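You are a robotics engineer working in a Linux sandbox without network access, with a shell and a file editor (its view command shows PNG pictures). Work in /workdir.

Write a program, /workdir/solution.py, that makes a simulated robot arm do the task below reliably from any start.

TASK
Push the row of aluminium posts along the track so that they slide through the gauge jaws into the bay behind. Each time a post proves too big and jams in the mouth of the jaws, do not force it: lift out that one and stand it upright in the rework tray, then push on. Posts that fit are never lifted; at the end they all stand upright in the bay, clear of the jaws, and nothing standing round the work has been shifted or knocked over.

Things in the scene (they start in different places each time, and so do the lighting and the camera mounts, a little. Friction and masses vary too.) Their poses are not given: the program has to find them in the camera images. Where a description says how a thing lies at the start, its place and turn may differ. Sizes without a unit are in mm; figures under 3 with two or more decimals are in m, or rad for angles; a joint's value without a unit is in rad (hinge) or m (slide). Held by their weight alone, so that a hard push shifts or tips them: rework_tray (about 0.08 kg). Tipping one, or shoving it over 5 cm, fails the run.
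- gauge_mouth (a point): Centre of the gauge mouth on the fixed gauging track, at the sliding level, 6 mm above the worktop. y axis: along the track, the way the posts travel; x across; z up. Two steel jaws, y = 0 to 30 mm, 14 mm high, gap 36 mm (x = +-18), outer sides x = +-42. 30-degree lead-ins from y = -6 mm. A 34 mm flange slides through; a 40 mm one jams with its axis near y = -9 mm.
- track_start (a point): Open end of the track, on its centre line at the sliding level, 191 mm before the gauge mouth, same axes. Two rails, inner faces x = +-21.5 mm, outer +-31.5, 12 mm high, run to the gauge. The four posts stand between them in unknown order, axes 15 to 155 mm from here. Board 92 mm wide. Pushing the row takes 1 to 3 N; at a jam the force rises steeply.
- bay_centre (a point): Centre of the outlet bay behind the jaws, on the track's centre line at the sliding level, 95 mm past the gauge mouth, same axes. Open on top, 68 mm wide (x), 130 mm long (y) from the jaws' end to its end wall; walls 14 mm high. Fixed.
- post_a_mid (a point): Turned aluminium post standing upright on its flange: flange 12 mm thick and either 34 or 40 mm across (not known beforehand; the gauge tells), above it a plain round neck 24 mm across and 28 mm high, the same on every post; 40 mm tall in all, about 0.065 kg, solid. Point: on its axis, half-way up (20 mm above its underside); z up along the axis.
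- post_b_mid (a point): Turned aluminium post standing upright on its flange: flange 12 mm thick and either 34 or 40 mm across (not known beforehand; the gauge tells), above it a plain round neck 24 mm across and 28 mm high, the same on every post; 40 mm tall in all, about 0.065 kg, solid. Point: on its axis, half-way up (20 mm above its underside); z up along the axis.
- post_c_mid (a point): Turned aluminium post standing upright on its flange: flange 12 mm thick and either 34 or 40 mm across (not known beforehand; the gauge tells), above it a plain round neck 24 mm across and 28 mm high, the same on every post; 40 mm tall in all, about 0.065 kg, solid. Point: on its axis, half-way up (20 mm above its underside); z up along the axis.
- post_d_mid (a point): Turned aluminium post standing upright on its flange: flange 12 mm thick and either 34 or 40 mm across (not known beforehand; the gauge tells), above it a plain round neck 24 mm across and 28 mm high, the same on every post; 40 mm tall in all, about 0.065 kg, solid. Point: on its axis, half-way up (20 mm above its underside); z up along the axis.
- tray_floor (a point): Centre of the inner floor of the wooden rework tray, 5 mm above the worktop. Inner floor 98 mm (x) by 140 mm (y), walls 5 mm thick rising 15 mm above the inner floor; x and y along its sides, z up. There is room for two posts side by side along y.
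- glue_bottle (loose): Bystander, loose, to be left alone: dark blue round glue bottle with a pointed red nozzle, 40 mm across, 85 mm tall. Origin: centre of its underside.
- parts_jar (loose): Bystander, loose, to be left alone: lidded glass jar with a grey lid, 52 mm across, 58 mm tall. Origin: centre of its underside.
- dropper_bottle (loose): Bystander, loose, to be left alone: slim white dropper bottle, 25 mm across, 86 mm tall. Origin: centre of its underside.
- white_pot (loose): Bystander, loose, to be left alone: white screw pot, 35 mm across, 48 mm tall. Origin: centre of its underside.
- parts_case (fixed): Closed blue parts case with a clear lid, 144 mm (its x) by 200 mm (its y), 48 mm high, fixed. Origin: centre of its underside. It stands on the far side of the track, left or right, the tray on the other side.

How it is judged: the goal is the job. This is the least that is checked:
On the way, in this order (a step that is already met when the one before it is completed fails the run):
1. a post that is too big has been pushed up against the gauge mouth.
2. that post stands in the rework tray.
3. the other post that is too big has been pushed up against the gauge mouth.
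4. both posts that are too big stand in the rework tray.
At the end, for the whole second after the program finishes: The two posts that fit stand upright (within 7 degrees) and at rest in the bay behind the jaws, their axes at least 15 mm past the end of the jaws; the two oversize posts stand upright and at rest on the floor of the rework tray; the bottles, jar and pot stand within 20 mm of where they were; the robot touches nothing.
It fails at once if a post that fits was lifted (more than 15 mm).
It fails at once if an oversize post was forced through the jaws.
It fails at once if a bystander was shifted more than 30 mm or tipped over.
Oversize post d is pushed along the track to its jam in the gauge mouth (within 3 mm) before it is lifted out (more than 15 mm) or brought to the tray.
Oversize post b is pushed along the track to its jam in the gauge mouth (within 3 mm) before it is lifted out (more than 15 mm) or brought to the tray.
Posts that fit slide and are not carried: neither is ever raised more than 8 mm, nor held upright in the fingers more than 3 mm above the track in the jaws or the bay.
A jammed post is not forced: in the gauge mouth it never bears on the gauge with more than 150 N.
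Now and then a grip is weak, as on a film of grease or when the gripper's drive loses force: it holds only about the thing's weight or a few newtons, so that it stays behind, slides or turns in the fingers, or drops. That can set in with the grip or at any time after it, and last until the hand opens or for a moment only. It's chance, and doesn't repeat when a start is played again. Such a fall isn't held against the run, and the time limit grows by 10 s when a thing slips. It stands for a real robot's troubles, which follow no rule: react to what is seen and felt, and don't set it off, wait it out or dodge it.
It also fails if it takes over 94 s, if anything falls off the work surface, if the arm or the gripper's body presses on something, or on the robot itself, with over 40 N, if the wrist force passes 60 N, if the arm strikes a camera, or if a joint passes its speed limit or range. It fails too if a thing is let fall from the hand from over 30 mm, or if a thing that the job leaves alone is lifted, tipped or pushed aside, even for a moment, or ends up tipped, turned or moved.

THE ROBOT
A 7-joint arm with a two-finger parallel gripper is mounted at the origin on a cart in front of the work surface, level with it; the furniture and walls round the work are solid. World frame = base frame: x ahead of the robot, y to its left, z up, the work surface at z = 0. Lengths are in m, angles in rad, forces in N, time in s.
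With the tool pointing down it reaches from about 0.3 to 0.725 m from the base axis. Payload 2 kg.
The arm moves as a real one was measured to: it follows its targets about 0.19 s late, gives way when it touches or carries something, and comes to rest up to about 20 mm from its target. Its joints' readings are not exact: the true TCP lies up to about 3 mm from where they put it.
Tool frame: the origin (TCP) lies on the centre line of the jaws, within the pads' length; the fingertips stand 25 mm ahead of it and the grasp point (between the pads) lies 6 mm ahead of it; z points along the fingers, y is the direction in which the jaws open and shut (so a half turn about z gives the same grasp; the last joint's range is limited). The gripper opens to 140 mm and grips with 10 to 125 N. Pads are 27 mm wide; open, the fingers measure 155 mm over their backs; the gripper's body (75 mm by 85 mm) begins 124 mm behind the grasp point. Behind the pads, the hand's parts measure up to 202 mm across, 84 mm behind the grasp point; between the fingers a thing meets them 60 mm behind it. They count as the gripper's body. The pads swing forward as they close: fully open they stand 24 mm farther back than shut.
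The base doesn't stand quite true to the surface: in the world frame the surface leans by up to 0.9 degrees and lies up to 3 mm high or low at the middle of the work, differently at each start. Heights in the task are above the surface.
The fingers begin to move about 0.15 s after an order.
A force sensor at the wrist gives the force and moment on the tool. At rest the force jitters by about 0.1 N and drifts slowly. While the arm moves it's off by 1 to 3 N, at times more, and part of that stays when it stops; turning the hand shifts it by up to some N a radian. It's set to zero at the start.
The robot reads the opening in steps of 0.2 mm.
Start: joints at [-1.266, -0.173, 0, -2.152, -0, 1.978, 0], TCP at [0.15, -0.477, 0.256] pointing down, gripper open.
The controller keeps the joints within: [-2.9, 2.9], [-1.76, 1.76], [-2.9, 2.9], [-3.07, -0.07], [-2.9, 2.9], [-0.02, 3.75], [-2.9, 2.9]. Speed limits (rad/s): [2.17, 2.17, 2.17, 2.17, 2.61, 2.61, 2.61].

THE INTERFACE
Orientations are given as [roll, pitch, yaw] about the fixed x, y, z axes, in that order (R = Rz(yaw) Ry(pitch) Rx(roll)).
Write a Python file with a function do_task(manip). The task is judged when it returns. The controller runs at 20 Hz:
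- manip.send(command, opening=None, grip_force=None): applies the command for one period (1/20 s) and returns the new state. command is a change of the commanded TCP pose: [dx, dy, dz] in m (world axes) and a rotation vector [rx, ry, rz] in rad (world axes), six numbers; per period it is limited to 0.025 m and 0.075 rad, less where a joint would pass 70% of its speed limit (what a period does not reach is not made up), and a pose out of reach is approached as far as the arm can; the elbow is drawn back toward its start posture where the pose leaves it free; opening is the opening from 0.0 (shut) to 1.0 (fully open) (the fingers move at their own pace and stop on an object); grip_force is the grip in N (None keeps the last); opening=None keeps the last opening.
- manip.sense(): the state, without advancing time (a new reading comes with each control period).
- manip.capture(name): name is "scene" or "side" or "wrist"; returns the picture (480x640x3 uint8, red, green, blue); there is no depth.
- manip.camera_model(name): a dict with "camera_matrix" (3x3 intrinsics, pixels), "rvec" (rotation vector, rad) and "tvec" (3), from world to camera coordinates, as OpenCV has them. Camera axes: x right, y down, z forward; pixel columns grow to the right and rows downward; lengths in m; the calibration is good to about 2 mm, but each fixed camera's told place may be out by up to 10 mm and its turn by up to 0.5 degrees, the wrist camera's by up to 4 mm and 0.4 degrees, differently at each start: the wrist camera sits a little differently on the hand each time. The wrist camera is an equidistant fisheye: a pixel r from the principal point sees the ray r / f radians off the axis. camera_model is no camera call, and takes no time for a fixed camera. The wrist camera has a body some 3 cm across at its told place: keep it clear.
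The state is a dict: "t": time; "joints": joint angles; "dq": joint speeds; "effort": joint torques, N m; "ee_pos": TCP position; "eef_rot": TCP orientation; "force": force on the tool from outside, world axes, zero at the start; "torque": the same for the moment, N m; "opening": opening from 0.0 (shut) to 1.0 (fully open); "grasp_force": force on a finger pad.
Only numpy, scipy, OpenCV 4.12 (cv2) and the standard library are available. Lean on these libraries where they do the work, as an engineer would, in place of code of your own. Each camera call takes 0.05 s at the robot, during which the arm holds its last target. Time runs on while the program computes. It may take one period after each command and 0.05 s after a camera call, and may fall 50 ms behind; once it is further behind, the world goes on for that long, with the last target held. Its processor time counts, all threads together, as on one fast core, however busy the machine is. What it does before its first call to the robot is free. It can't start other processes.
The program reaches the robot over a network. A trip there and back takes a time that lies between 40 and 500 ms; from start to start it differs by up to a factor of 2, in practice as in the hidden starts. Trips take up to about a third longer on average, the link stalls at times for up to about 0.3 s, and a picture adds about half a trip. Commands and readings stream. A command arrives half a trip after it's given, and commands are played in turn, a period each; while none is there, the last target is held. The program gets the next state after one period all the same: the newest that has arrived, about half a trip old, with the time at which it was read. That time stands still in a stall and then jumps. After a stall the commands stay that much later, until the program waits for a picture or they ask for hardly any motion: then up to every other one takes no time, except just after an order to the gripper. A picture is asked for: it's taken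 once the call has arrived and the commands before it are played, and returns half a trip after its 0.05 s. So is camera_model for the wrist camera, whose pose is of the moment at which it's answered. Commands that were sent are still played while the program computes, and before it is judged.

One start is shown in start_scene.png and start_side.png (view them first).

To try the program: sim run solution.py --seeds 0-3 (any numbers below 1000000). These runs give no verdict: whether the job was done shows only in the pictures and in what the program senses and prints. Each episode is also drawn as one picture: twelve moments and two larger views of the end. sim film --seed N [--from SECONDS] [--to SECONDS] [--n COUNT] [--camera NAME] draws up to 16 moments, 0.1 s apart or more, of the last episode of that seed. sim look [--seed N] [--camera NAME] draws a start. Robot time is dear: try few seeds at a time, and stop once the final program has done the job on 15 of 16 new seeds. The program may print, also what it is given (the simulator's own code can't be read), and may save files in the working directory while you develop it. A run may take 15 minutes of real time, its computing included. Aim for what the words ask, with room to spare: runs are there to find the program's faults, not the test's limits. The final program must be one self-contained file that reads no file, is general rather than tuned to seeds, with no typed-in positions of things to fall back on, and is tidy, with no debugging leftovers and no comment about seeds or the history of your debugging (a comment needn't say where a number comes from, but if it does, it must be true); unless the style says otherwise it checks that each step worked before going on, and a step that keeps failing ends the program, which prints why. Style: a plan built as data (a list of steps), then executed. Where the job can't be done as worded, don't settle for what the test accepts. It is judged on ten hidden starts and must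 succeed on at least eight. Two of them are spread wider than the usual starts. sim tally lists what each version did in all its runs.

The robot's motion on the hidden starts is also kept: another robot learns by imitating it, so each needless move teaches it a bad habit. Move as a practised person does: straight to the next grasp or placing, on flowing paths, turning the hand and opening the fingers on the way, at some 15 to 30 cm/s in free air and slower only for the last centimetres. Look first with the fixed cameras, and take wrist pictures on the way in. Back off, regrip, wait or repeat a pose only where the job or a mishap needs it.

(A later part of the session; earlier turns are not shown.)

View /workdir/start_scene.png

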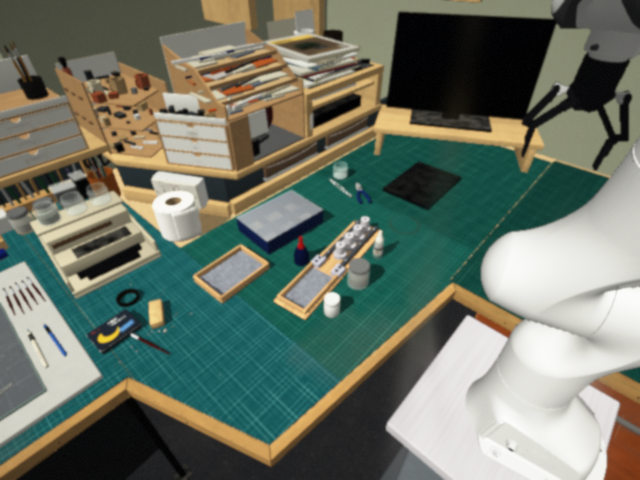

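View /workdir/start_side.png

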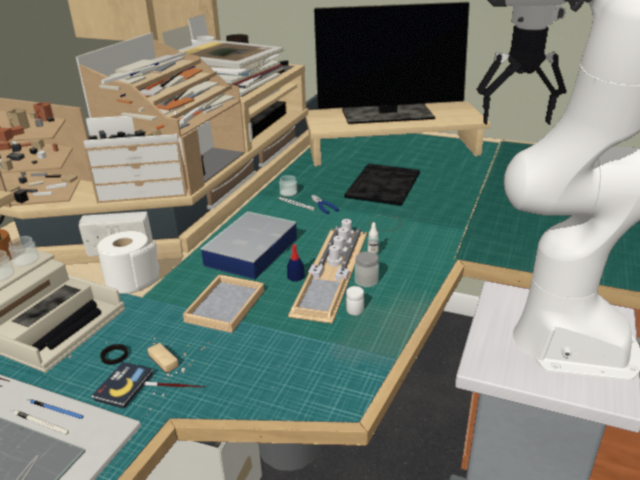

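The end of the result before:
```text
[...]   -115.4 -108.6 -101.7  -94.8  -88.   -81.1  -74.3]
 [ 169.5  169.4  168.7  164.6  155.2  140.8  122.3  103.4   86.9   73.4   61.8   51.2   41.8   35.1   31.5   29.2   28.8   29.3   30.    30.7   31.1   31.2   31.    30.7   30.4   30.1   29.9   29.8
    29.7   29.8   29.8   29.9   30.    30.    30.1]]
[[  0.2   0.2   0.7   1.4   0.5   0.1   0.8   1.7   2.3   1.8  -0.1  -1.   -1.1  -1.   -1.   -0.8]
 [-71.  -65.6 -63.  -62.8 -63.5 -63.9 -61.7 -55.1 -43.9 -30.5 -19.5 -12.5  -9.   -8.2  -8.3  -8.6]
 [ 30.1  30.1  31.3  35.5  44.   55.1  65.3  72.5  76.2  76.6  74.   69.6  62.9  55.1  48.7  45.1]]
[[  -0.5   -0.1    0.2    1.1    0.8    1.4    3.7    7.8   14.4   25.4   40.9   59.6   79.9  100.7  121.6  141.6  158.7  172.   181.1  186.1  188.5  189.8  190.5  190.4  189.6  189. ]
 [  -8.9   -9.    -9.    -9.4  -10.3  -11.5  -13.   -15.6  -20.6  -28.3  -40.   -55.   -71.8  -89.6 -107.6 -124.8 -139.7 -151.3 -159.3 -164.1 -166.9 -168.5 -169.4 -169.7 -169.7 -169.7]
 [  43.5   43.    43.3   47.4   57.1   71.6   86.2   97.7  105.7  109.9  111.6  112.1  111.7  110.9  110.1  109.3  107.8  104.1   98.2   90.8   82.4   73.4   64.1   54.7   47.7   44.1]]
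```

```bash
cd /workdir; cat > solution.py <<'E'
"""Gauge a row of posts: push them through the jaws, and stand those that jam in the rework tray.

Lengths are in metres. Unless a name says otherwise, points are in the track frame: origin at the
gauge mouth on the sliding level, y along the track, z up. Hand positions are those of the shut
fingertips.
"""
from collections import deque

import cv2
import numpy as np
from scipy.ndimage import map_coordinates
from scipy.optimize import least_squares
from scipy.spatial.transform import Rotation

MM = 1e-3
DT = 0.05

# Posts and gauge.
SMALL, LARGE, NECK = 17 * MM, 20 * MM, 12 * MM      # radii
FLANGE_TOP, POST_TOP = 12 * MM, 40 * MM
JAM_Y = -8.7 * MM                                   # axis of a jammed post
HOME_Y = 60 * MM                                    # where the last good post is pushed to
CLEAR_Y = 48 * MM                                   # least axis position that is clear of the jaws
WORKTOP, TRAY_FLOOR = -6 * MM, -1 * MM

# Hand.
STROKE, TIP, PAD = 140 * MM, 25 * MM, 13.2 * MM     # full opening, TCP to tips, half a pad's width
SHUT, AJAR = 0.0, 48 * MM
GRIP = 40.0
PUSH_Z, GRASP_Z, OVER_POSTS = 5 * MM, 18 * MM, 52 * MM
FAST, BRISK, SLOW, PUSH, CREEP = 0.28, 0.18, 0.08, 0.07, 0.03
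TRIES = 3


class Failure(Exception):
    """A step did not work."""


# ---------------------------------------------------------------- geometry

def pose(rotation=np.eye(3), position=(0, 0, 0)):
    T = np.eye(4)
    T[:3, :3], T[:3, 3] = rotation, position
    return T


def small_pose(x):
    """Pose from a translation and a rotation vector."""
    return pose(cv2.Rodrigues(np.array(x[3:], float))[0], x[:3])


def level_pose(x, y, z, yaw):
    return small_pose([x, y, z, 0, 0, yaw])


def apply(T, points):
    return np.asarray(points) @ T[:3, :3].T + T[:3, 3]


def yaw_of(T):
    return np.arctan2(T[1, 0], T[0, 0])


def difference(A, B):
    """Translation and rotation vector, in world axes, that take B to A."""
    return np.r_[A[:3, 3] - B[:3, 3], Rotation.from_matrix(A[:3, :3] @ B[:3, :3].T).as_rotvec()]


def shifted(T, d):
    return pose(Rotation.from_rotvec(d[3:]).as_matrix() @ T[:3, :3], T[:3, 3] + d[:3])


def tip_pose(state):
    R = Rotation.from_euler("xyz", state["eef_rot"]).as_matrix()
    return pose(R, state["ee_pos"] + TIP * R[:, 2])


# ---------------------------------------------------------------- vision

class View:
    """A picture and the camera that took it."""

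    def __init__(self, image, K, T, fisheye):
        self.image, self.K, self.T, self.fisheye = image, np.asarray(K), T, fisheye

    def project(self, points):
        c = (np.asarray(points) - self.T[:3, 3]) @ self.T[:3, :3]
        r = np.hypot(c[..., 0], c[..., 1]) + 1e-12
        scale = np.arctan2(r, c[..., 2]) / r if self.fisheye else 1 / c[..., 2]
        return c[..., :2] * scale[..., None] * self.K[0, 0] + self.K[:2, 2]

    def sample(self, frame, points):
        uv = self.project(apply(frame, points)).astype(np.float32)
        return cv2.remap(self.image, uv[..., 0], uv[..., 1], cv2.INTER_LINEAR)

    def rectify(self, frame, xs, ys, z):
        """The picture as seen square on to the plane at height z of a frame."""
        X, Y = np.meshgrid(xs, ys)
        return self.sample(frame, np.dstack([X, Y, np.full(X.shape, z)]))

    def of(self, image):
        return View(image, self.K, self.T, self.fisheye)


def told_pose(model):
    return np.linalg.inv(small_pose(np.r_[np.ravel(model["tvec"]), np.ravel(model["rvec"])]))


def materials(image):
    """Per pixel, how much it looks like wood and how much like the green mat."""
    f = cv2.GaussianBlur(image.astype(np.float32), (0, 0), 0.6)
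    total = f.sum(-1) + 30
    wood = np.clip(((f[..., 0] - f[..., 2]) / total - 0.06) / 0.08, 0, 1)
    mat = np.clip(((f[..., 1] - f[..., 0]) / total - 0.04) / 0.10, 0, 1)
    return np.dstack([wood, 0.6 * mat])


# Outlines from above, painted in turn: half width, from y, to y (mm), material.
WOOD, GREY, MAT = (1, 0), (0, 0), (0, 0.6)
TRACK_OUTLINE = [(58, -209, 183, MAT), (47, -197, 171, WOOD), (32, 32, 158, GREY),
                 (42, 0, 30, GREY), (34, -195, 0, GREY), (20, -22, 30, WOOD)]
TRAY_OUTLINE = [(68, -89, 89, MAT), (57, -78, 78, WOOD), (46, -67, 67, GREY)]


def match_outline(view, outline, centre, reach, yaws, cell):
    """Best (score, [x, y, yaw]) of an outline within reach of centre; cell is in whole mm."""
    half, start, end, _ = outline[0]
    X, Y = np.meshgrid(np.arange(0.5 - half, half), np.arange(start + 0.5, end))
    model = np.zeros(X.shape + (2,), np.float32)
    for w, y0, y1, material in outline:
        model[(abs(X) < w) & (Y > y0) & (Y < y1)] = material
    k, res = cell // 2, cell * MM
    model = cv2.blur(model, (cell, cell))[k::cell, k::cell].copy()
    extra = round(2 * reach / res)
    xs = X[0, k] * MM - reach + res * np.arange(model.shape[1] + extra)
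    ys = Y[k, 0] * MM - reach + res * np.arange(model.shape[0] + extra)
    fits = []
    for yaw in yaws:
        frame = level_pose(*centre, 0, yaw)
        scores = cv2.matchTemplate(view.rectify(frame, xs, ys, 12 * MM), model, cv2.TM_CCOEFF_NORMED)
        _, score, _, at = cv2.minMaxLoc(scores)
        fits.append((score, np.r_[apply(frame, [*(np.array(at) * res - reach), 0])[:2], yaw]))
    return max(fits, key=lambda fit: fit[0])


def find_outline(views, outline, yaws):
    """[x, y, yaw] of an outline in front of the robot, averaged over the fixed cameras, or None."""
    for view in views:
        _, rough = match_outline(view, outline, (0.55, 0), 0.3, yaws, 6)
        near = rough[2] + np.radians(np.arange(-6, 7))
        fits = [match_outline(v, outline, rough[:2], 0.045, near, 3) for v in views]
        good = [place for score, place in fits if score > 0.45]
        if good:
            return np.mean(good, axis=0)
    return None


def find_nozzle(views, near):
    """World x, y of the glue bottle's red nozzle, or None."""
    grid, found = np.arange(-0.2, 0.2, 2 * MM), []
    for view in views:
        f = view.rectify(level_pose(*near, 0, 0), grid, grid, 72 * MM).astype(np.float32)
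        red = (f[..., 0] > 2 * f[..., 1:].max(-1)) & (f[..., 0] > 60)
        _, peak, _, at = cv2.minMaxLoc(cv2.GaussianBlur(red.astype(np.float32), (0, 0), 5))
        if peak > 0.2:
            found.append(near + grid[list(at)])
    return np.mean(found, axis=0) if found else None


def pad_outline():
    """Points on the silhouette of the open pads, the edge direction and a point inside, for each."""
    w, inner, outer, z = 13.0, 70.0, 76.6, -24.5
    edges = [((-w, inner + 1.5, z), (-w, inner + 5, z), 4), ((3 - w, inner, z), (w - 3, inner, z), 12),
             ((w, inner, z - 4), (w, inner, z - 40), 12), ((-w, outer, z - 3), (-w, outer, z - 28), 12)]
    rows = [(p * [1, side, 1], np.subtract(b, a) * [1, side, 1] / 100, [0, side * inner, z - 15])
            for side in (-1, 1) for a, b, n in edges for p in np.linspace(a, b, n)]
    return [np.array(column) * MM for column in zip(*rows)]


def calibrate_mount(image, K, told):
    """The wrist camera's true pose on the hand, from where it sees the open fingers."""
    points, along, inside = pad_outline()
    green, x = image[..., 1].astype(np.float32), np.zeros(6)

    def project(x, p):
        return View(image, K, told @ small_pose(x), True).project(p)

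    for reach in (14, 5, 3):
        uv = project(x, points)
        normal = (project(x, points + along) - uv)[:, ::-1] * [1, -1]
        normal /= np.linalg.norm(normal, axis=1, keepdims=True)
        normal *= np.sign(np.sum((uv - project(x, inside)) * normal, axis=1, keepdims=True))
        across = uv[:, None] + np.arange(-reach, reach + 0.1, 0.25)[:, None] * normal[:, None]
        profile = map_coordinates(green, [across[..., 1], across[..., 0]], order=1)
        dark, light = profile.min(1, keepdims=True), np.median(profile[:, -6:], axis=1, keepdims=True)
        lit = np.clip(2 * (profile - dark) / np.maximum(light - dark, 1) - 0.5, 0, 1)
        edge = uv + normal * (reach + 0.125 - 0.25 * lit.sum(1, keepdims=True))

        def misfit(x):
            return np.r_[np.sum((project(x, points) - edge) * normal, axis=1) / 0.4,
                         x[:3] / 0.002, x[3:] / 0.003]

        x = least_squares(misfit, x, loss="soft_l1", x_scale=MM).x
    return told @ small_pose(x)


FINE = 0.5 * MM     # pixel size of rectified wrist pictures


def bullseye(half, *bands):
    """Template of concentric discs, given as (radius in mm, brightness) from the outside in."""
    r = np.hypot(*np.meshgrid(*[np.arange(-half, half + 1) * FINE / MM] * 2))
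    model = np.zeros(r.shape)
    for radius, value in bands:
        model += (value - model) * np.clip((radius - r) / 0.8 + 0.5, 0, 1)
    return model.astype(np.float32)


JAW_SCREW = bullseye(10, (99, 1), (3.1, 0.2), (1.6, 0))
RAIL_SCREW = bullseye(7, (99, 0.3), (2.8, 1), (1.3, 0))
BOARD_SCREW = bullseye(8, (99, 1), (2.9, 0.2), (1.4, 0))
POST_HOLE = bullseye(10, (99, 1), (2.5, 0))
SCREWS = [(np.array([side * x, y, z]) * MM, look) for side in (-1, 1) for x, y, z, look in [
    (30, 22, 14.3, JAW_SCREW), (30, 8, 14.3, JAW_SCREW), (26.5, -25, 12.8, RAIL_SCREW),
    (26.5, -100, 12.8, RAIL_SCREW), (26.5, -175, 12.8, RAIL_SCREW), (40, -188, 0.3, BOARD_SCREW)]]


def likeness(patch, model):
    """Correlation of a template with a rectified picture, on a log scale so that shade matters less."""
    scores = cv2.matchTemplate(np.log(patch[..., 0].astype(np.float32) + 10), model, cv2.TM_CCOEFF_NORMED)
    return np.pad(scores, len(model) // 2)


def peak_offset(scores, row, col):
    """Sub-pixel x, y offset of a peak."""
    lines = scores[row, col - 1:col + 2], scores[row - 1:row + 2, col]
    return np.array([0.5 * (a - c) / (a - 2 * b + c - 1e-9) for a, b, c in lines])


def align_screws(view, track):
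    """Shift and turn a rough track frame until its pattern of screws lies on the picture's."""
    reach = round(25 * MM / FINE)
    xs, ys = np.arange(-0.085, 0.085, FINE), np.arange(-0.23, 0.065, FINE)
    patch = view.rectify(track, xs, ys, 13 * MM)
    screws = [(p, look) for p, look in SCREWS if look is not BOARD_SCREW]
    maps = {id(look): cv2.dilate(np.clip(likeness(patch, look) - 0.4, 0, 1), np.ones((7, 7)))
            for look in (JAW_SCREW, RAIL_SCREW)}
    fits = []
    for yaw in np.radians(np.arange(-4, 4.1, 0.5)):
        votes = 0
        for p, look in screws:
            x, y, _ = apply(level_pose(0, 0, 0, yaw), p)
            col, row = round((x - xs[0]) / FINE), round((y - ys[0]) / FINE)
            votes = votes + maps[id(look)][row - reach:row + reach + 1, col - reach:col + reach + 1]
        _, score, _, at = cv2.minMaxLoc(cv2.blur(votes, (5, 5)))
        fits.append((score, *((np.array(at) - reach) * FINE), 0, yaw))
    return track @ level_pose(*max(fits)[1:])


def fit_track(view, track, shift, tilt):
    """Refine the track frame on its screws, given its likely error; None if too few are seen."""
    x, spread = np.zeros(6), np.array([shift] * 3 + [tilt] * 3)
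    for reach in (5 * MM, 2 * MM):
        frame, points, pixels = track @ small_pose(x), [], []
        for p, look in SCREWS:
            n = len(look) // 2 + round(reach / FINE)
            grid = np.arange(-n, n + 1) * FINE
            scores = likeness(view.rectify(frame, p[0] + grid, p[1] + grid, p[2]), look)
            _, score, _, (col, row) = cv2.minMaxLoc(scores)
            if score > 0.72 and max(abs(grid[[col, row]])) < reach - FINE / 2:
                seen = p + np.r_[grid[[col, row]] + FINE * peak_offset(scores, row, col), 0]
                points.append(p)
                pixels.append(view.project(apply(frame, seen)))
        if len(points) < 4:
            return None

        def misfit(x):
            return np.r_[(view.project(apply(track @ small_pose(x), points)) - pixels).ravel() / 0.15,
                         x / spread]

        x = least_squares(misfit, x, loss="soft_l1", x_scale=MM).x
    return track @ small_pose(x)


def saturation(rgb):
    rgb = rgb.astype(np.float32)
    return (rgb.max(-1) - rgb.min(-1)) / (rgb.max(-1) + 10)


def circles(centre, radii):
    angle = np.linspace(0, 2 * np.pi, 36, endpoint=False)
    return centre + np.multiply.outer(radii, np.c_[np.cos(angle), np.sin(angle), 0 * angle])


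def find_posts(view, frame, x_range, y_range, floor=0.0):
    """x, y of the upright posts in a rectangle, by the centre holes in their tops, in order of y."""
    xs, ys = (np.arange(lo - 6 * MM, hi + 6 * MM, FINE) for lo, hi in (x_range, y_range))
    scores = likeness(view.rectify(frame, xs, ys, floor + POST_TOP), POST_HOLE)
    peaks = np.argwhere((scores > 0.4) & (scores == cv2.dilate(scores, np.ones((9, 9)))))
    found = []
    for row, col in sorted(peaks, key=lambda at: -scores[tuple(at)]):
        xy = np.array([xs[col], ys[row]]) + FINE * peak_offset(scores, row, col)
        rings = view.sample(frame, circles(np.r_[xy, floor + POST_TOP], np.array([1.2, 4.5, 7, 9.5]) * MM))
        hole, top = np.median(rings[0, :, 0]), rings[1:, :, 0]
        metal = (saturation(rings[1:]) < 0.25) & (top > 1.1 * hole)
        if (metal.mean() > 0.85 and np.median(top) > 1.4 * hole
                and all(np.linalg.norm(xy - other) > 2 * SMALL - 4 * MM for other in found)):
            found.append(xy)
    return sorted(found, key=lambda xy: xy[1])


def flange_radius(view, track, xy):
    """A post's likely flange size: wood shows just outside a small flange."""
    ring = view.sample(track, circles(np.r_[xy, FLANGE_TOP], np.array([18.2, 18.8]) * MM))
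    return SMALL if np.mean(saturation(ring) > 0.25) > 0.25 else LARGE


# ---------------------------------------------------------------- arm

# Per link: a, d and sin(alpha) (modified Denavit-Hartenberg), then its mass and centre of mass.
LINKS = [(0, 0.333, 0, 0, (0, 0, 0)), (0, 0, -1, 0, (0, 0, 0)), (0, 0.316, 1, 3.2, (0.03, 0.04, -0.07)),
         (0.0825, 0, 1, 3.6, (-0.05, 0.1, 0.03)), (-0.0825, 0.384, -1, 1.2, (-0.01, 0.04, -0.04)),
         (0, 0, 1, 1.7, (0.06, -0.01, -0.01)), (0.088, 0, 1, 2.0, (0, 0, 0.14))]
TO_FLANGE, TO_TIPS = 0.107, 0.3259 + TIP
# How the arm answers its targets: springs, dampers, dry friction and standing torque error.
JOINT_K, JOINT_D = np.diag([40, 30, 50, 25, 35, 25, 10]), np.diag([5, 6.5, 5.5, 5.6, 3.6, 2.3, 1.5])
HAND_K, HAND_D = np.diag([400, 400, 400, 14, 14, 14]), np.diag([37, 37, 37, 2, 2, 2])
FRICTION = np.array([0.9, 1.05, 0.9, 0.75, 0.7, 0.7, 0.28])
SAG = np.array([-0.15, 0.8, -0.15, -0.65, -0.25, -0.25, 0])
ELBOW_PULL = np.array([0, 0, 0.037, 0, 0.037, 0, 0])
ACCELERATION, TURN_RATE = 0.6, 0.8
TRIM_STEP = np.array([5 * MM] * 3 + [0.015] * 3)


def arm_model(joints):
    """Jacobians of the flange and of the fingertips, and the mass matrix."""
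    T, axes, origins, inertia = np.eye(4), [], [], 0.1 * np.eye(7)
    for n, ((a, d, sa, mass, centre), q) in enumerate(zip(LINKS, joints), 1):
        c, s, ca = np.cos(q), np.sin(q), 1 - abs(sa)
        T = T @ [[c, -s, 0, a], [s * ca, c * ca, -sa, -sa * d], [s * sa, c * sa, ca, ca * d], [0, 0, 0, 1]]
        axes.append(T[:3, 2])
        origins.append(T[:3, 3])
        lever = np.cross(axes, apply(T, centre) - origins)
        inertia[:n, :n] += mass * lever @ lever.T
    flange, tips = (np.c_[np.cross(axes, apply(T, [0, 0, z]) - origins), axes].T for z in (TO_FLANGE, TO_TIPS))
    return flange, tips, inertia


def timed_path(start, legs, least_time=0.0):
    """One point per period along legs of (end point, speed, rounding of the corner at its end)."""
    points, speeds = [np.array([start])], [[0.0]]

    def curve(b, c, v0, v1):
        a = points[-1][-1]
        u = np.linspace(0, 1, int((np.linalg.norm(b - a) + np.linalg.norm(c - b)) / (0.5 * MM)) + 2)[1:, None]
        points.append((1 - u) ** 2 * a + 2 * u * (1 - u) * b + u ** 2 * c)
        speeds.append(np.where(u[:, 0] <= 0.5, v0, v1))

    def towards(a, b, distance, share):
        return a + (b - a) * min(distance / (np.linalg.norm(b - a) + 1e-9), share)

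    for (corner, speed, radius), (after, next_speed, _) in zip(legs, legs[1:]):
        entry = towards(corner, points[-1][-1], radius, 1)
        curve((points[-1][-1] + entry) / 2, entry, speed, speed)
        curve(corner, towards(corner, after, radius, 0.5), speed, next_speed)
    end, speed, _ = legs[-1]
    curve((points[-1][-1] + end) / 2, end, speed, speed)

    P, V = np.vstack(points), np.concatenate(speeds)
    distinct = np.r_[True, np.linalg.norm(np.diff(P, axis=0), axis=1) > 1e-6]
    P, V = P[distinct], V[distinct]
    if len(P) < 3:
        return np.tile(end, (int(least_time / DT) + 1, 1))
    ds = np.linalg.norm(np.diff(P, axis=0), axis=1)
    bend = np.linalg.norm(np.diff(np.diff(P, axis=0) / ds[:, None], axis=0), axis=1) / ds[1:]
    V[1:-1] = np.minimum(V[1:-1], np.sqrt(ACCELERATION / (bend + 1e-9)))
    V[-1] = 0
    gain = 2 * ACCELERATION * np.r_[0, np.cumsum(ds)]
    speeding_up = np.minimum.accumulate(V ** 2 - gain) + gain
    slowing_down = np.minimum.accumulate((V ** 2 + gain)[::-1])[::-1] - gain
    V = np.sqrt(np.maximum(np.minimum(speeding_up, slowing_down), 0))
    t = np.r_[0, np.cumsum(2 * ds / (V[1:] + V[:-1]))]
    ticks = np.linspace(0, t[-1], int(max(t[-1], least_time) / DT) + 2)[1:]
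    return np.column_stack([np.interp(ticks, t, axis) for axis in P.T])


class Arm:
    """Makes the fingertips follow a path: the targets lead it by what the soft arm would fall short."""

    def __init__(self, manip):
        self.manip, self.state = manip, manip.sense()
        self.sent = tip_pose(self.state)
        self.trim, self.rubbing = np.zeros(6), np.zeros(7)
        self.history = deque([self.state], maxlen=8)
        self.restart(self.sent)

    def restart(self, T):
        self.goal, self.expected, self.twist = T, T, np.zeros(6)
        self.trail = deque([T] * 12, maxlen=12)

    @property
    def tips(self):
        return tip_pose(self.state)

    @property
    def gap(self):
        return self.state["opening"] * STROKE

    def path_error(self):
        """Offset to the nearest point of the recent path, whatever the link's delay."""
        tips = self.tips
        past = np.array([difference(T, tips) for T in list(self.trail)[:-2]])
        past = np.linspace(past[:-1], past[1:], 12, axis=1).reshape(-1, 6)[::-1]
        return past[np.argmin(np.linalg.norm(past * [1, 1, 1, 0.03, 0.03, 0.03], axis=1))]

    def step(self, goal, opening=None, correct=True):
        self.goal = goal
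        self.expected = shifted(self.expected, self.twist)
        change = 0.25 * difference(goal, self.expected) - 0.75 * self.twist
        twist, self.twist = self.twist + 0.6 * change, self.twist + change

        fresh = len(self.history) > 1 and self.history[-1]["t"] > self.history[-2]["t"]
        fix = 0.12 * np.clip(self.path_error(), -TRIM_STEP, TRIM_STEP) * (correct and fresh)
        self.trim = np.clip(self.trim + fix, -2 * TRIM_STEP, 2 * TRIM_STEP)

        joints = self.state["joints"]
        flange, J, inertia = arm_model(joints)
        inverse = np.linalg.pinv(J)
        dq = inverse @ twist - (np.eye(7) - inverse @ J) @ (ELBOW_PULL * joints)
        self.rubbing = np.clip(self.rubbing + (dq + 3 * inverse @ fix) / 0.003, -1, 1)
        torque = (inertia @ inverse @ change / DT ** 2 + (JOINT_D + flange.T @ HAND_D @ flange) @ dq / DT
                  + FRICTION * self.rubbing - SAG)
        lead = J @ np.linalg.solve(JOINT_K + flange.T @ HAND_K @ flange, torque)

        to_tcp = pose(position=(0, 0, -TIP))
        d = difference(shifted(self.expected, lead + self.trim) @ to_tcp, self.sent @ to_tcp)
        d /= max(1, np.linalg.norm(d[:3]) / 0.022, np.linalg.norm(d[3:]) / 0.06)
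        self.sent = shifted(self.sent @ to_tcp, d) @ np.linalg.inv(to_tcp)
        self.trail.append(self.expected)
        self.state = self.manip.send(d, opening=None if opening is None else opening / STROKE, grip_force=GRIP)
        self.history.append(self.state)

    def follow(self, legs, rotation, opening=None, stop=None):
        """Run along legs, turning on the way; opening is a function of the pose. True if stop() ended it."""
        start = self.goal
        turn = difference(pose(rotation), start)[3:]
        path = timed_path(start[:3, 3], legs, 1.5 * np.linalg.norm(turn) / TURN_RATE)
        for n, point in enumerate(path, 1):
            u = n / len(path)
            goal = shifted(start, np.r_[point - start[:3, 3], turn * u * u * (3 - 2 * u)])
            self.step(goal, opening(self.expected) if opening else None)
            if stop and stop():
                return True
        return False

    def hold(self, seconds, until=None, opening=None, correct=True):
        """Stay at the goal for a time; True as soon as until() holds."""
        for _ in range(round(seconds / DT)):
            self.step(self.goal, opening, correct)
            if until and until():
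                return True
        return False

    def speed(self):
        then, now = self.history[-3], self.history[-1]
        elapsed = now["t"] - then["t"]
        return np.linalg.norm(now["ee_pos"] - then["ee_pos"]) / elapsed if elapsed > DT else np.inf

    def arrived(self, within, speed):
        return np.linalg.norm(difference(self.goal, self.tips)[:3]) < within and self.speed() < speed

    def force(self):
        return np.median([s["force"] for s in list(self.history)[-3:]], axis=0)


# ---------------------------------------------------------------- the job

# Pointing down, jaws across the track, camera ahead of the fingers.
HAND_DOWN = np.array([[0, -1, 0], [-1, 0, 0], [0, 0, -1]], float)


class Job:
    def __init__(self, manip):
        self.manip, self.arm = manip, Arm(manip)
        self.K = self.mount = self.track = self.tray = self.bottle = None
        self.row = []           # likely flange radii of the posts on the track, rearmost first
        self.rear = None        # y of the rearmost post
        self.jammed = None      # x, y of the post at the gauge mouth

    # -- helpers

    def here(self):
        return apply(np.linalg.inv(self.track), self.arm.tips[:3, 3])

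    def aim(self):
        return apply(np.linalg.inv(self.track), self.arm.goal[:3, 3])

    def force(self):
        return self.arm.force() @ self.track[:3, :3]

    def move(self, legs, opening=None, above=-np.inf, stop=None):
        """Follow legs in the track frame; the fingers go to an opening once the tips are above a height."""
        to_track = np.linalg.inv(self.track)
        world = [(apply(self.track, point), speed, radius) for point, speed, radius in legs]

        def fingers(T):
            return opening if apply(to_track, T[:3, 3])[2] > above else None

        return self.arm.follow(world, self.track[:3, :3] @ HAND_DOWN, fingers, stop)

    def picture(self):
        image = self.manip.capture("wrist")
        return View(image, self.K, tip_pose(self.manip.sense()) @ self.mount, True)

    def look_at_track(self):
        view = self.picture()
        track = fit_track(view, self.track, 1.5 * MM, 0.004)
        if track is not None:
            self.track = track
        return view

    # -- steps

    def find_work(self):
        """Find the track, the tray and the glue bottle in the fixed cameras."""
        views = []
        for name in ("scene", "side"):
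            model = self.manip.camera_model(name)
            views.append(View(self.manip.capture(name), model["camera_matrix"], told_pose(model), False))
        maps = [view.of(materials(view.image)) for view in views]
        track = find_outline(maps, TRACK_OUTLINE, np.radians(np.arange(-180, 180, 6)))
        tray = find_outline(maps, TRAY_OUTLINE, np.radians(np.arange(-90, 90, 10)))
        if track is None or tray is None:
            raise Failure("the fixed cameras do not show the track and the tray")
        self.track = level_pose(*track[:2], -WORKTOP, track[2])
        to_track = np.linalg.inv(self.track)
        self.tray = to_track @ level_pose(*tray[:2], TRAY_FLOOR - WORKTOP, tray[2])
        nozzle = find_nozzle(views, track[:2])
        self.bottle = None if nozzle is None else apply(to_track, [*nozzle, 0])[:2]

    def calibrate_wrist(self):
        model = self.manip.camera_model("wrist")
        self.K = model["camera_matrix"]
        told = np.linalg.inv(tip_pose(self.manip.sense())) @ told_pose(model)
        self.mount = calibrate_mount(self.manip.capture("wrist"), self.K, told)

    def survey(self):
        """From above the open end, fix the track exactly and find the posts."""
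        self.move([([0, -0.195, 0.15], FAST, 0)], SHUT)
        self.arm.hold(1.0, lambda: self.arm.speed() < 0.012)
        view = self.picture()
        track = fit_track(view, align_screws(view, self.track), 6 * MM, 0.008)
        if track is None:
            raise Failure("the wrist camera does not show the track's screws")
        self.track = track
        posts = find_posts(view, track, (-8 * MM, 8 * MM), (-0.19, -0.01))
        if len(posts) != 4:
            raise Failure(f"{len(posts)} posts seen on the track instead of 4")
        self.row = [flange_radius(view, track, xy) for xy in posts]
        self.rear = posts[0][1]
        print("DBG posts", np.round(np.array(posts) * 1e3, 1).tolist(), self.row, self.tray[:2, 3], self.bottle)

    def jam_places(self):
        """Where the fingertips would be with each post of the closed-up row jammed."""
        return [JAM_Y - LARGE - 2 * sum(self.row[:n]) - PAD for n in range(len(self.row))]

    def get_behind_row(self):
        """Bring the shut fingers down behind the rearmost post."""
        y = self.rear - self.row[0] - PAD - 9 * MM
        start = self.aim()
        legs = []
        if start[2] < OVER_POSTS:
            legs.append(([*start[:2], OVER_POSTS + 12 * MM], BRISK, 20 * MM))
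        legs += [([0, y, OVER_POSTS + 12 * MM], FAST, 25 * MM), ([0, y, 22 * MM], BRISK, 0)]
        return legs + [([0, y, PUSH_Z], SLOW, 6 * MM)]

    def push(self, legs):
        """Follow legs that end in a push along the track; True if the row jammed."""
        arm, rest = self.arm, []

        def jammed():
            if self.here()[2] > FLANGE_TOP + 10 * MM:
                rest[:] = [self.force()[1]]
            load = (rest[0] if rest else 0) - self.force()[1]
            return load > 15 or (load > 5 and arm.speed() < 0.012 and self.aim()[1] - self.here()[1] > 8 * MM)

        return self.move(legs, SHUT, OVER_POSTS - 8 * MM, jammed) or arm.hold(0.3, jammed)

    def ease_off(self):
        """Take the load off the row and part the fingers from the flange."""
        here = self.here()
        self.arm.restart(pose(self.arm.goal[:3, :3], apply(self.track, [0, here[1], PUSH_Z])))
        self.move([([0, here[1] - 4 * MM, PUSH_Z], SLOW, 0)])
        self.arm.hold(0.6, lambda: self.here()[1] < here[1] - 2 * MM and self.arm.speed() < 0.015)
        return here[1]

    def push_to_jam(self):
        """Push the row until a post is felt to jam, and see that it stands in the gauge mouth."""
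        places = self.jam_places()
        likely = max(n for n, radius in enumerate(self.row) if radius == LARGE)
        legs = self.get_behind_row()
        legs += [([0, places[likely] - 6 * MM, PUSH_Z], PUSH, 0), ([0, places[0] + 30 * MM, PUSH_Z], CREEP, 0)]
        if not self.push(legs):
            raise Failure("no post jammed")
        y = self.ease_off()
        index = int(np.argmin(abs(np.array(places) - y)))
        view = self.look_at_track()
        posts = find_posts(view, self.track, (-8 * MM, 8 * MM), (-0.19, 0.08))
        print("DBG jam", self.arm.state["t"], y * 1e3, places[index] * 1e3, np.round(np.array(posts) * 1e3, 1).tolist())
        at_mouth = [xy for xy in posts if abs(xy[1] - JAM_Y) < 3 * MM]
        if not at_mouth:
            raise Failure("the row stopped with no post in the gauge mouth")
        self.jammed = at_mouth[0]
        del self.row[index]
        self.rear = y + PAD + self.row[0] if index else JAM_Y + LARGE + self.row[0]

    def lift_out(self, slot):
        arm = self.arm
        start, (x, y) = self.aim(), self.jammed
        self.move([([*start[:2], OVER_POSTS], BRISK, 18 * MM), ([x, y, OVER_POSTS], BRISK, 18 * MM),
                   ([x, y, GRASP_Z], 0.12, 0)], AJAR, 14 * MM)
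        arm.hold(1.0, lambda: arm.arrived(3 * MM, 0.03))
        arm.hold(1.0, lambda: arm.state["grasp_force"] > 0.5 * GRIP or arm.gap < NECK, SHUT, correct=False)
        print("DBG grip", arm.state["t"], self.here() * 1e3, arm.gap, arm.state["grasp_force"])
        target = apply(self.tray, [0, slot * 30 * MM, GRASP_Z])
        high = GRASP_Z + 0.1
        lost = self.move([([x, y, GRASP_Z + 15 * MM], 0.1, 0), ([x, y, high], BRISK, 25 * MM), ([*target[:2], high], FAST, 40 * MM),
                          (target + [0, 0, 10 * MM], BRISK, 0), (target + [0, 0, 8 * MM], CREEP, 0)], stop=lambda: arm.gap < 18 * MM)
        if lost:
            arm.hold(1.5)
            self.picture()
            raise Failure("lost")
        rest = self.force()[2]
        self.move([(target - [0, 0, 12 * MM], CREEP, 0)], stop=lambda: self.force()[2] - rest > 3)
        print("DBG down", arm.state["t"], (self.here() - target) * 1e3, arm.gap, arm.state["grasp_force"])
        arm.restart(pose(arm.goal[:3, :3], arm.tips[:3, 3]))
        arm.hold(1.0, lambda: arm.gap > 34 * MM, AJAR, correct=False)
        view = self.picture()
        print("DBG tray", np.array(find_posts(view, self.track @ self.tray, (-0.05, 0.05), (-0.07, 0.07))) * 1e3)

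    def push_home(self):
        legs = self.get_behind_row()
        if self.push(legs + [([0, HOME_Y - SMALL - PAD, PUSH_Z], PUSH, 0)]):
            raise Failure("the good posts do not slide into the bay")
        start = self.aim()
        self.move([(start - [0, 4 * MM, 0], SLOW, 3 * MM), ([0, start[1] - 4 * MM, 0.08], BRISK, 0)])
        self.arm.hold(1.0, lambda: self.arm.speed() < 0.02)
        view = self.look_at_track()
        print("DBG bay", np.array(find_posts(view, self.track, (-0.02, 0.02), (-0.02, 0.15))) * 1e3)


PLAN = [
    (Job.find_work,),
    (Job.calibrate_wrist,),
    (Job.survey,),
    (Job.push_to_jam,),
    (Job.lift_out, 1),
    (Job.push_to_jam,),
    (Job.lift_out, -1),
    (Job.push_home,),
]


def do_task(manip):
    job = Job(manip)
    for step, *arguments in PLAN:
        try:
            step(job, *arguments)
        except Failure as failure:
            print(f"Stopped at {step.__name__}: {failure}")
            return
    print("Done")
E
cat > wrap.py <<'E'


_task=do_task
class _Rec:
    def __init__(s,m): s.m=m;s.log=[];s.pics=[];s.models={};s.job=None
    def sense(s): return s.m.sense()
    def send(s,d,**k):
        st=s.m.send(d,**k);j=s.job
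        s.log.append((np.array(d),k,st,j.arm.expected.copy(),j.track.copy(),j.arm.trim.copy()));return st
    def capture(s,n):
        im=s.m.capture(n);j=s.job;s.pics.append((n,im,s.m.sense(),None if j.track is None else j.track.copy()));return im
    def camera_model(s,n):
        s.models[n]=s.m.camera_model(n);return s.models[n]
def do_task(manip):
    import pickle,traceback
    np.set_printoptions(precision=3,suppress=True,linewidth=200)
    r=_Rec(manip);init=Job.__init__
    def i2(self,m): init(self,m);r.job=self
    Job.__init__=i2
    try: _task(r)
    except Exception: print(traceback.format_exc())
    Job.__init__=init
    tag='%d'%(abs(r.models['scene']['tvec'][0])*1e7);j=r.job
    pickle.dump(dict(log=r.log,pics=r.pics,models=r.models,mount=j.mount,K=j.K,tray=j.tray,bottle=j.bottle,track=j.track),open('data/r_%s.pkl'%tag,'wb'));print('tag',tag)
E
cat > go.sh <<'E'
#!/bin/bash
cd /workdir; cat solution.py wrap.py > dev.py; sim run dev.py --seeds $1
E
chmod +x go.sh; ./go.sh 0-1
```

```text
seed 0: ran (30.76 s, 0.39 s of it while the program computed)
  peaks (forces smoothed over 0.04 s; joint_speed as a share of its limit): {'wrist_N': 12.57, 'joint_speed': 0.49}
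  printed:
    DBG posts [[-0.0, -169.1], [-0.7, -126.7], [0.1, -84.0], [-0.7, -39.5]] [0.02, 0.017, 0.017, 0.02] [ 0.23  -0.195] [0.063 0.002]
    DBG jam 6.5917 -146.82654409908653 -149.9 [[-0.6, -116.4], [-2.7, -80.0], [1.1, -46.4], [-0.1, -9.1]]
    DBG grip 9.1333 [-1.392 -9.518 17.463] 0.021632 39.69846897292882
    DBG down 12.4833 [-1.744  0.817 -2.567] 0.021632 39.78085066191852
    DBG tray [[-0.8  32.16]]
    DBG jam 17.975 -40.73044981009149 -41.9 [[-0.1, -8.4], [-1.1, 28.7], [3.2, 62.4]]
    DBG grip 19.9917 [-0.102 -8.435 17.365] 0.021424 39.41599963232875
    DBG down 23.5417 [-0.291 -2.03   0.641] 0.021424 39.50907412916422
    DBG tray [[  2.976 -31.13 ]
     [  1.114  31.912]]
    DBG bay [[-1.843 61.191]
     [ 6.388 94.276]]
    Done
    tag 3127900
seed 1: ran (31.17 s, 0.45 s of it while the program computed)
  peaks (forces smoothed over 0.04 s; joint_speed as a share of its limit): {'wrist_N': 11.77, 'joint_speed': 0.37}
  printed:
    DBG posts [[0.5, -170.0], [-0.4, -126.7], [-0.3, -84.0], [0.5, -40.5]] [0.017, 0.02, 0.02, 0.017] [ 0.121 -0.279] [ 0.069 -0.012]
    DBG jam 7.7583 -112.39067504438196 -115.90000000000002 [[-0.0, -85.7], [-0.7, -48.7], [-0.0, -8.9], [0.9, 28.1]]
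    DBG grip 10.1833 [-1.37  -9.05  16.597] 0.022047999999999998 29.811245072633028
    DBG down 13.5333 [ 1.138 -0.626 -2.979] 0.023087999999999997 14.397755116224289
    DBG tray [[ 1.693 30.021]]
    DBG jam 17.7667 -74.75125117431772 -75.9 [[1.3, -45.2], [-0.0, -8.7], [1.2, 28.5]]
    DBG grip 20.0833 [-0.671 -9.032 16.614] 0.021424 39.215466510504484
    DBG down 23.625 [ 0.852 -0.185 -3.221] 0.021424 39.21984080225229
    DBG tray [[  1.072 -29.005]
     [  2.01   29.716]]
    DBG bay [[ 1.199 57.963]
     [ 0.768 91.904]]
    Done
    tag 3467543
seed 0 drawn, picture: /workdir/pics/film_12_0.png
seed 1 drawn, picture: /workdir/pics/film_12_1.png
2 run
```

View /workdir/pics/film_12_1.png

```bash
cd /workdir; cat > tr.py <<'E'
import pickle,sys,numpy as np
from solution import *
np.set_printoptions(precision=1,suppress=True,linewidth=200,floatmode='fixed')
d=pickle.load(open('data/r_%s.pkl'%sys.argv[1],'rb'));a,b,k=float(sys.argv[2]),float(sys.argv[3]),int(sys.argv[4])
for c,kw,s,e,F,trim in d['log'][::k]:
    if a<=s['t']<=b:
        Fi=np.linalg.inv(F);T=Fi@tip_pose(s)
        print('%.2f'%s['t'],apply(Fi,e[:3,3])*1e3,T[:3,3]*1e3,'rot',difference(T,pose(HAND_DOWN))[3:]*57.3,'F',s['force']@F[:3,:3],'trim',trim[:3]@F[:3,:3]*1e3,'%.1f %.1f'%(s['opening']*140,s['grasp_force']))
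for n,im,s,F in d['pics']:
    if F is not None: print(n,s['t'],F[:3,3]*1e3,F[:2,2]*57.3)
E
python tr.py 3467543 0 32 2
```

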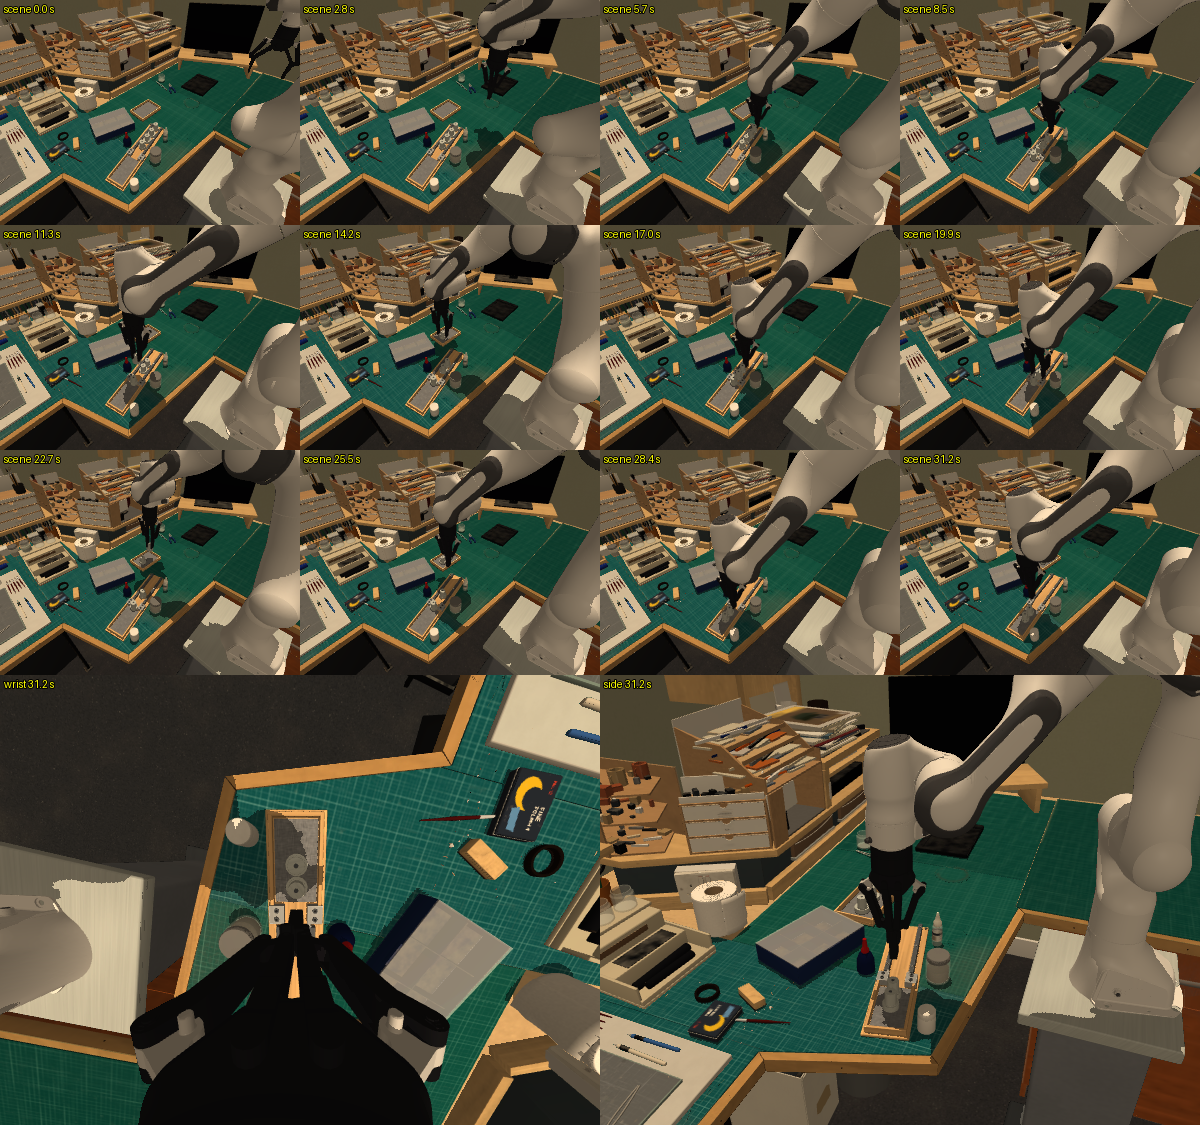

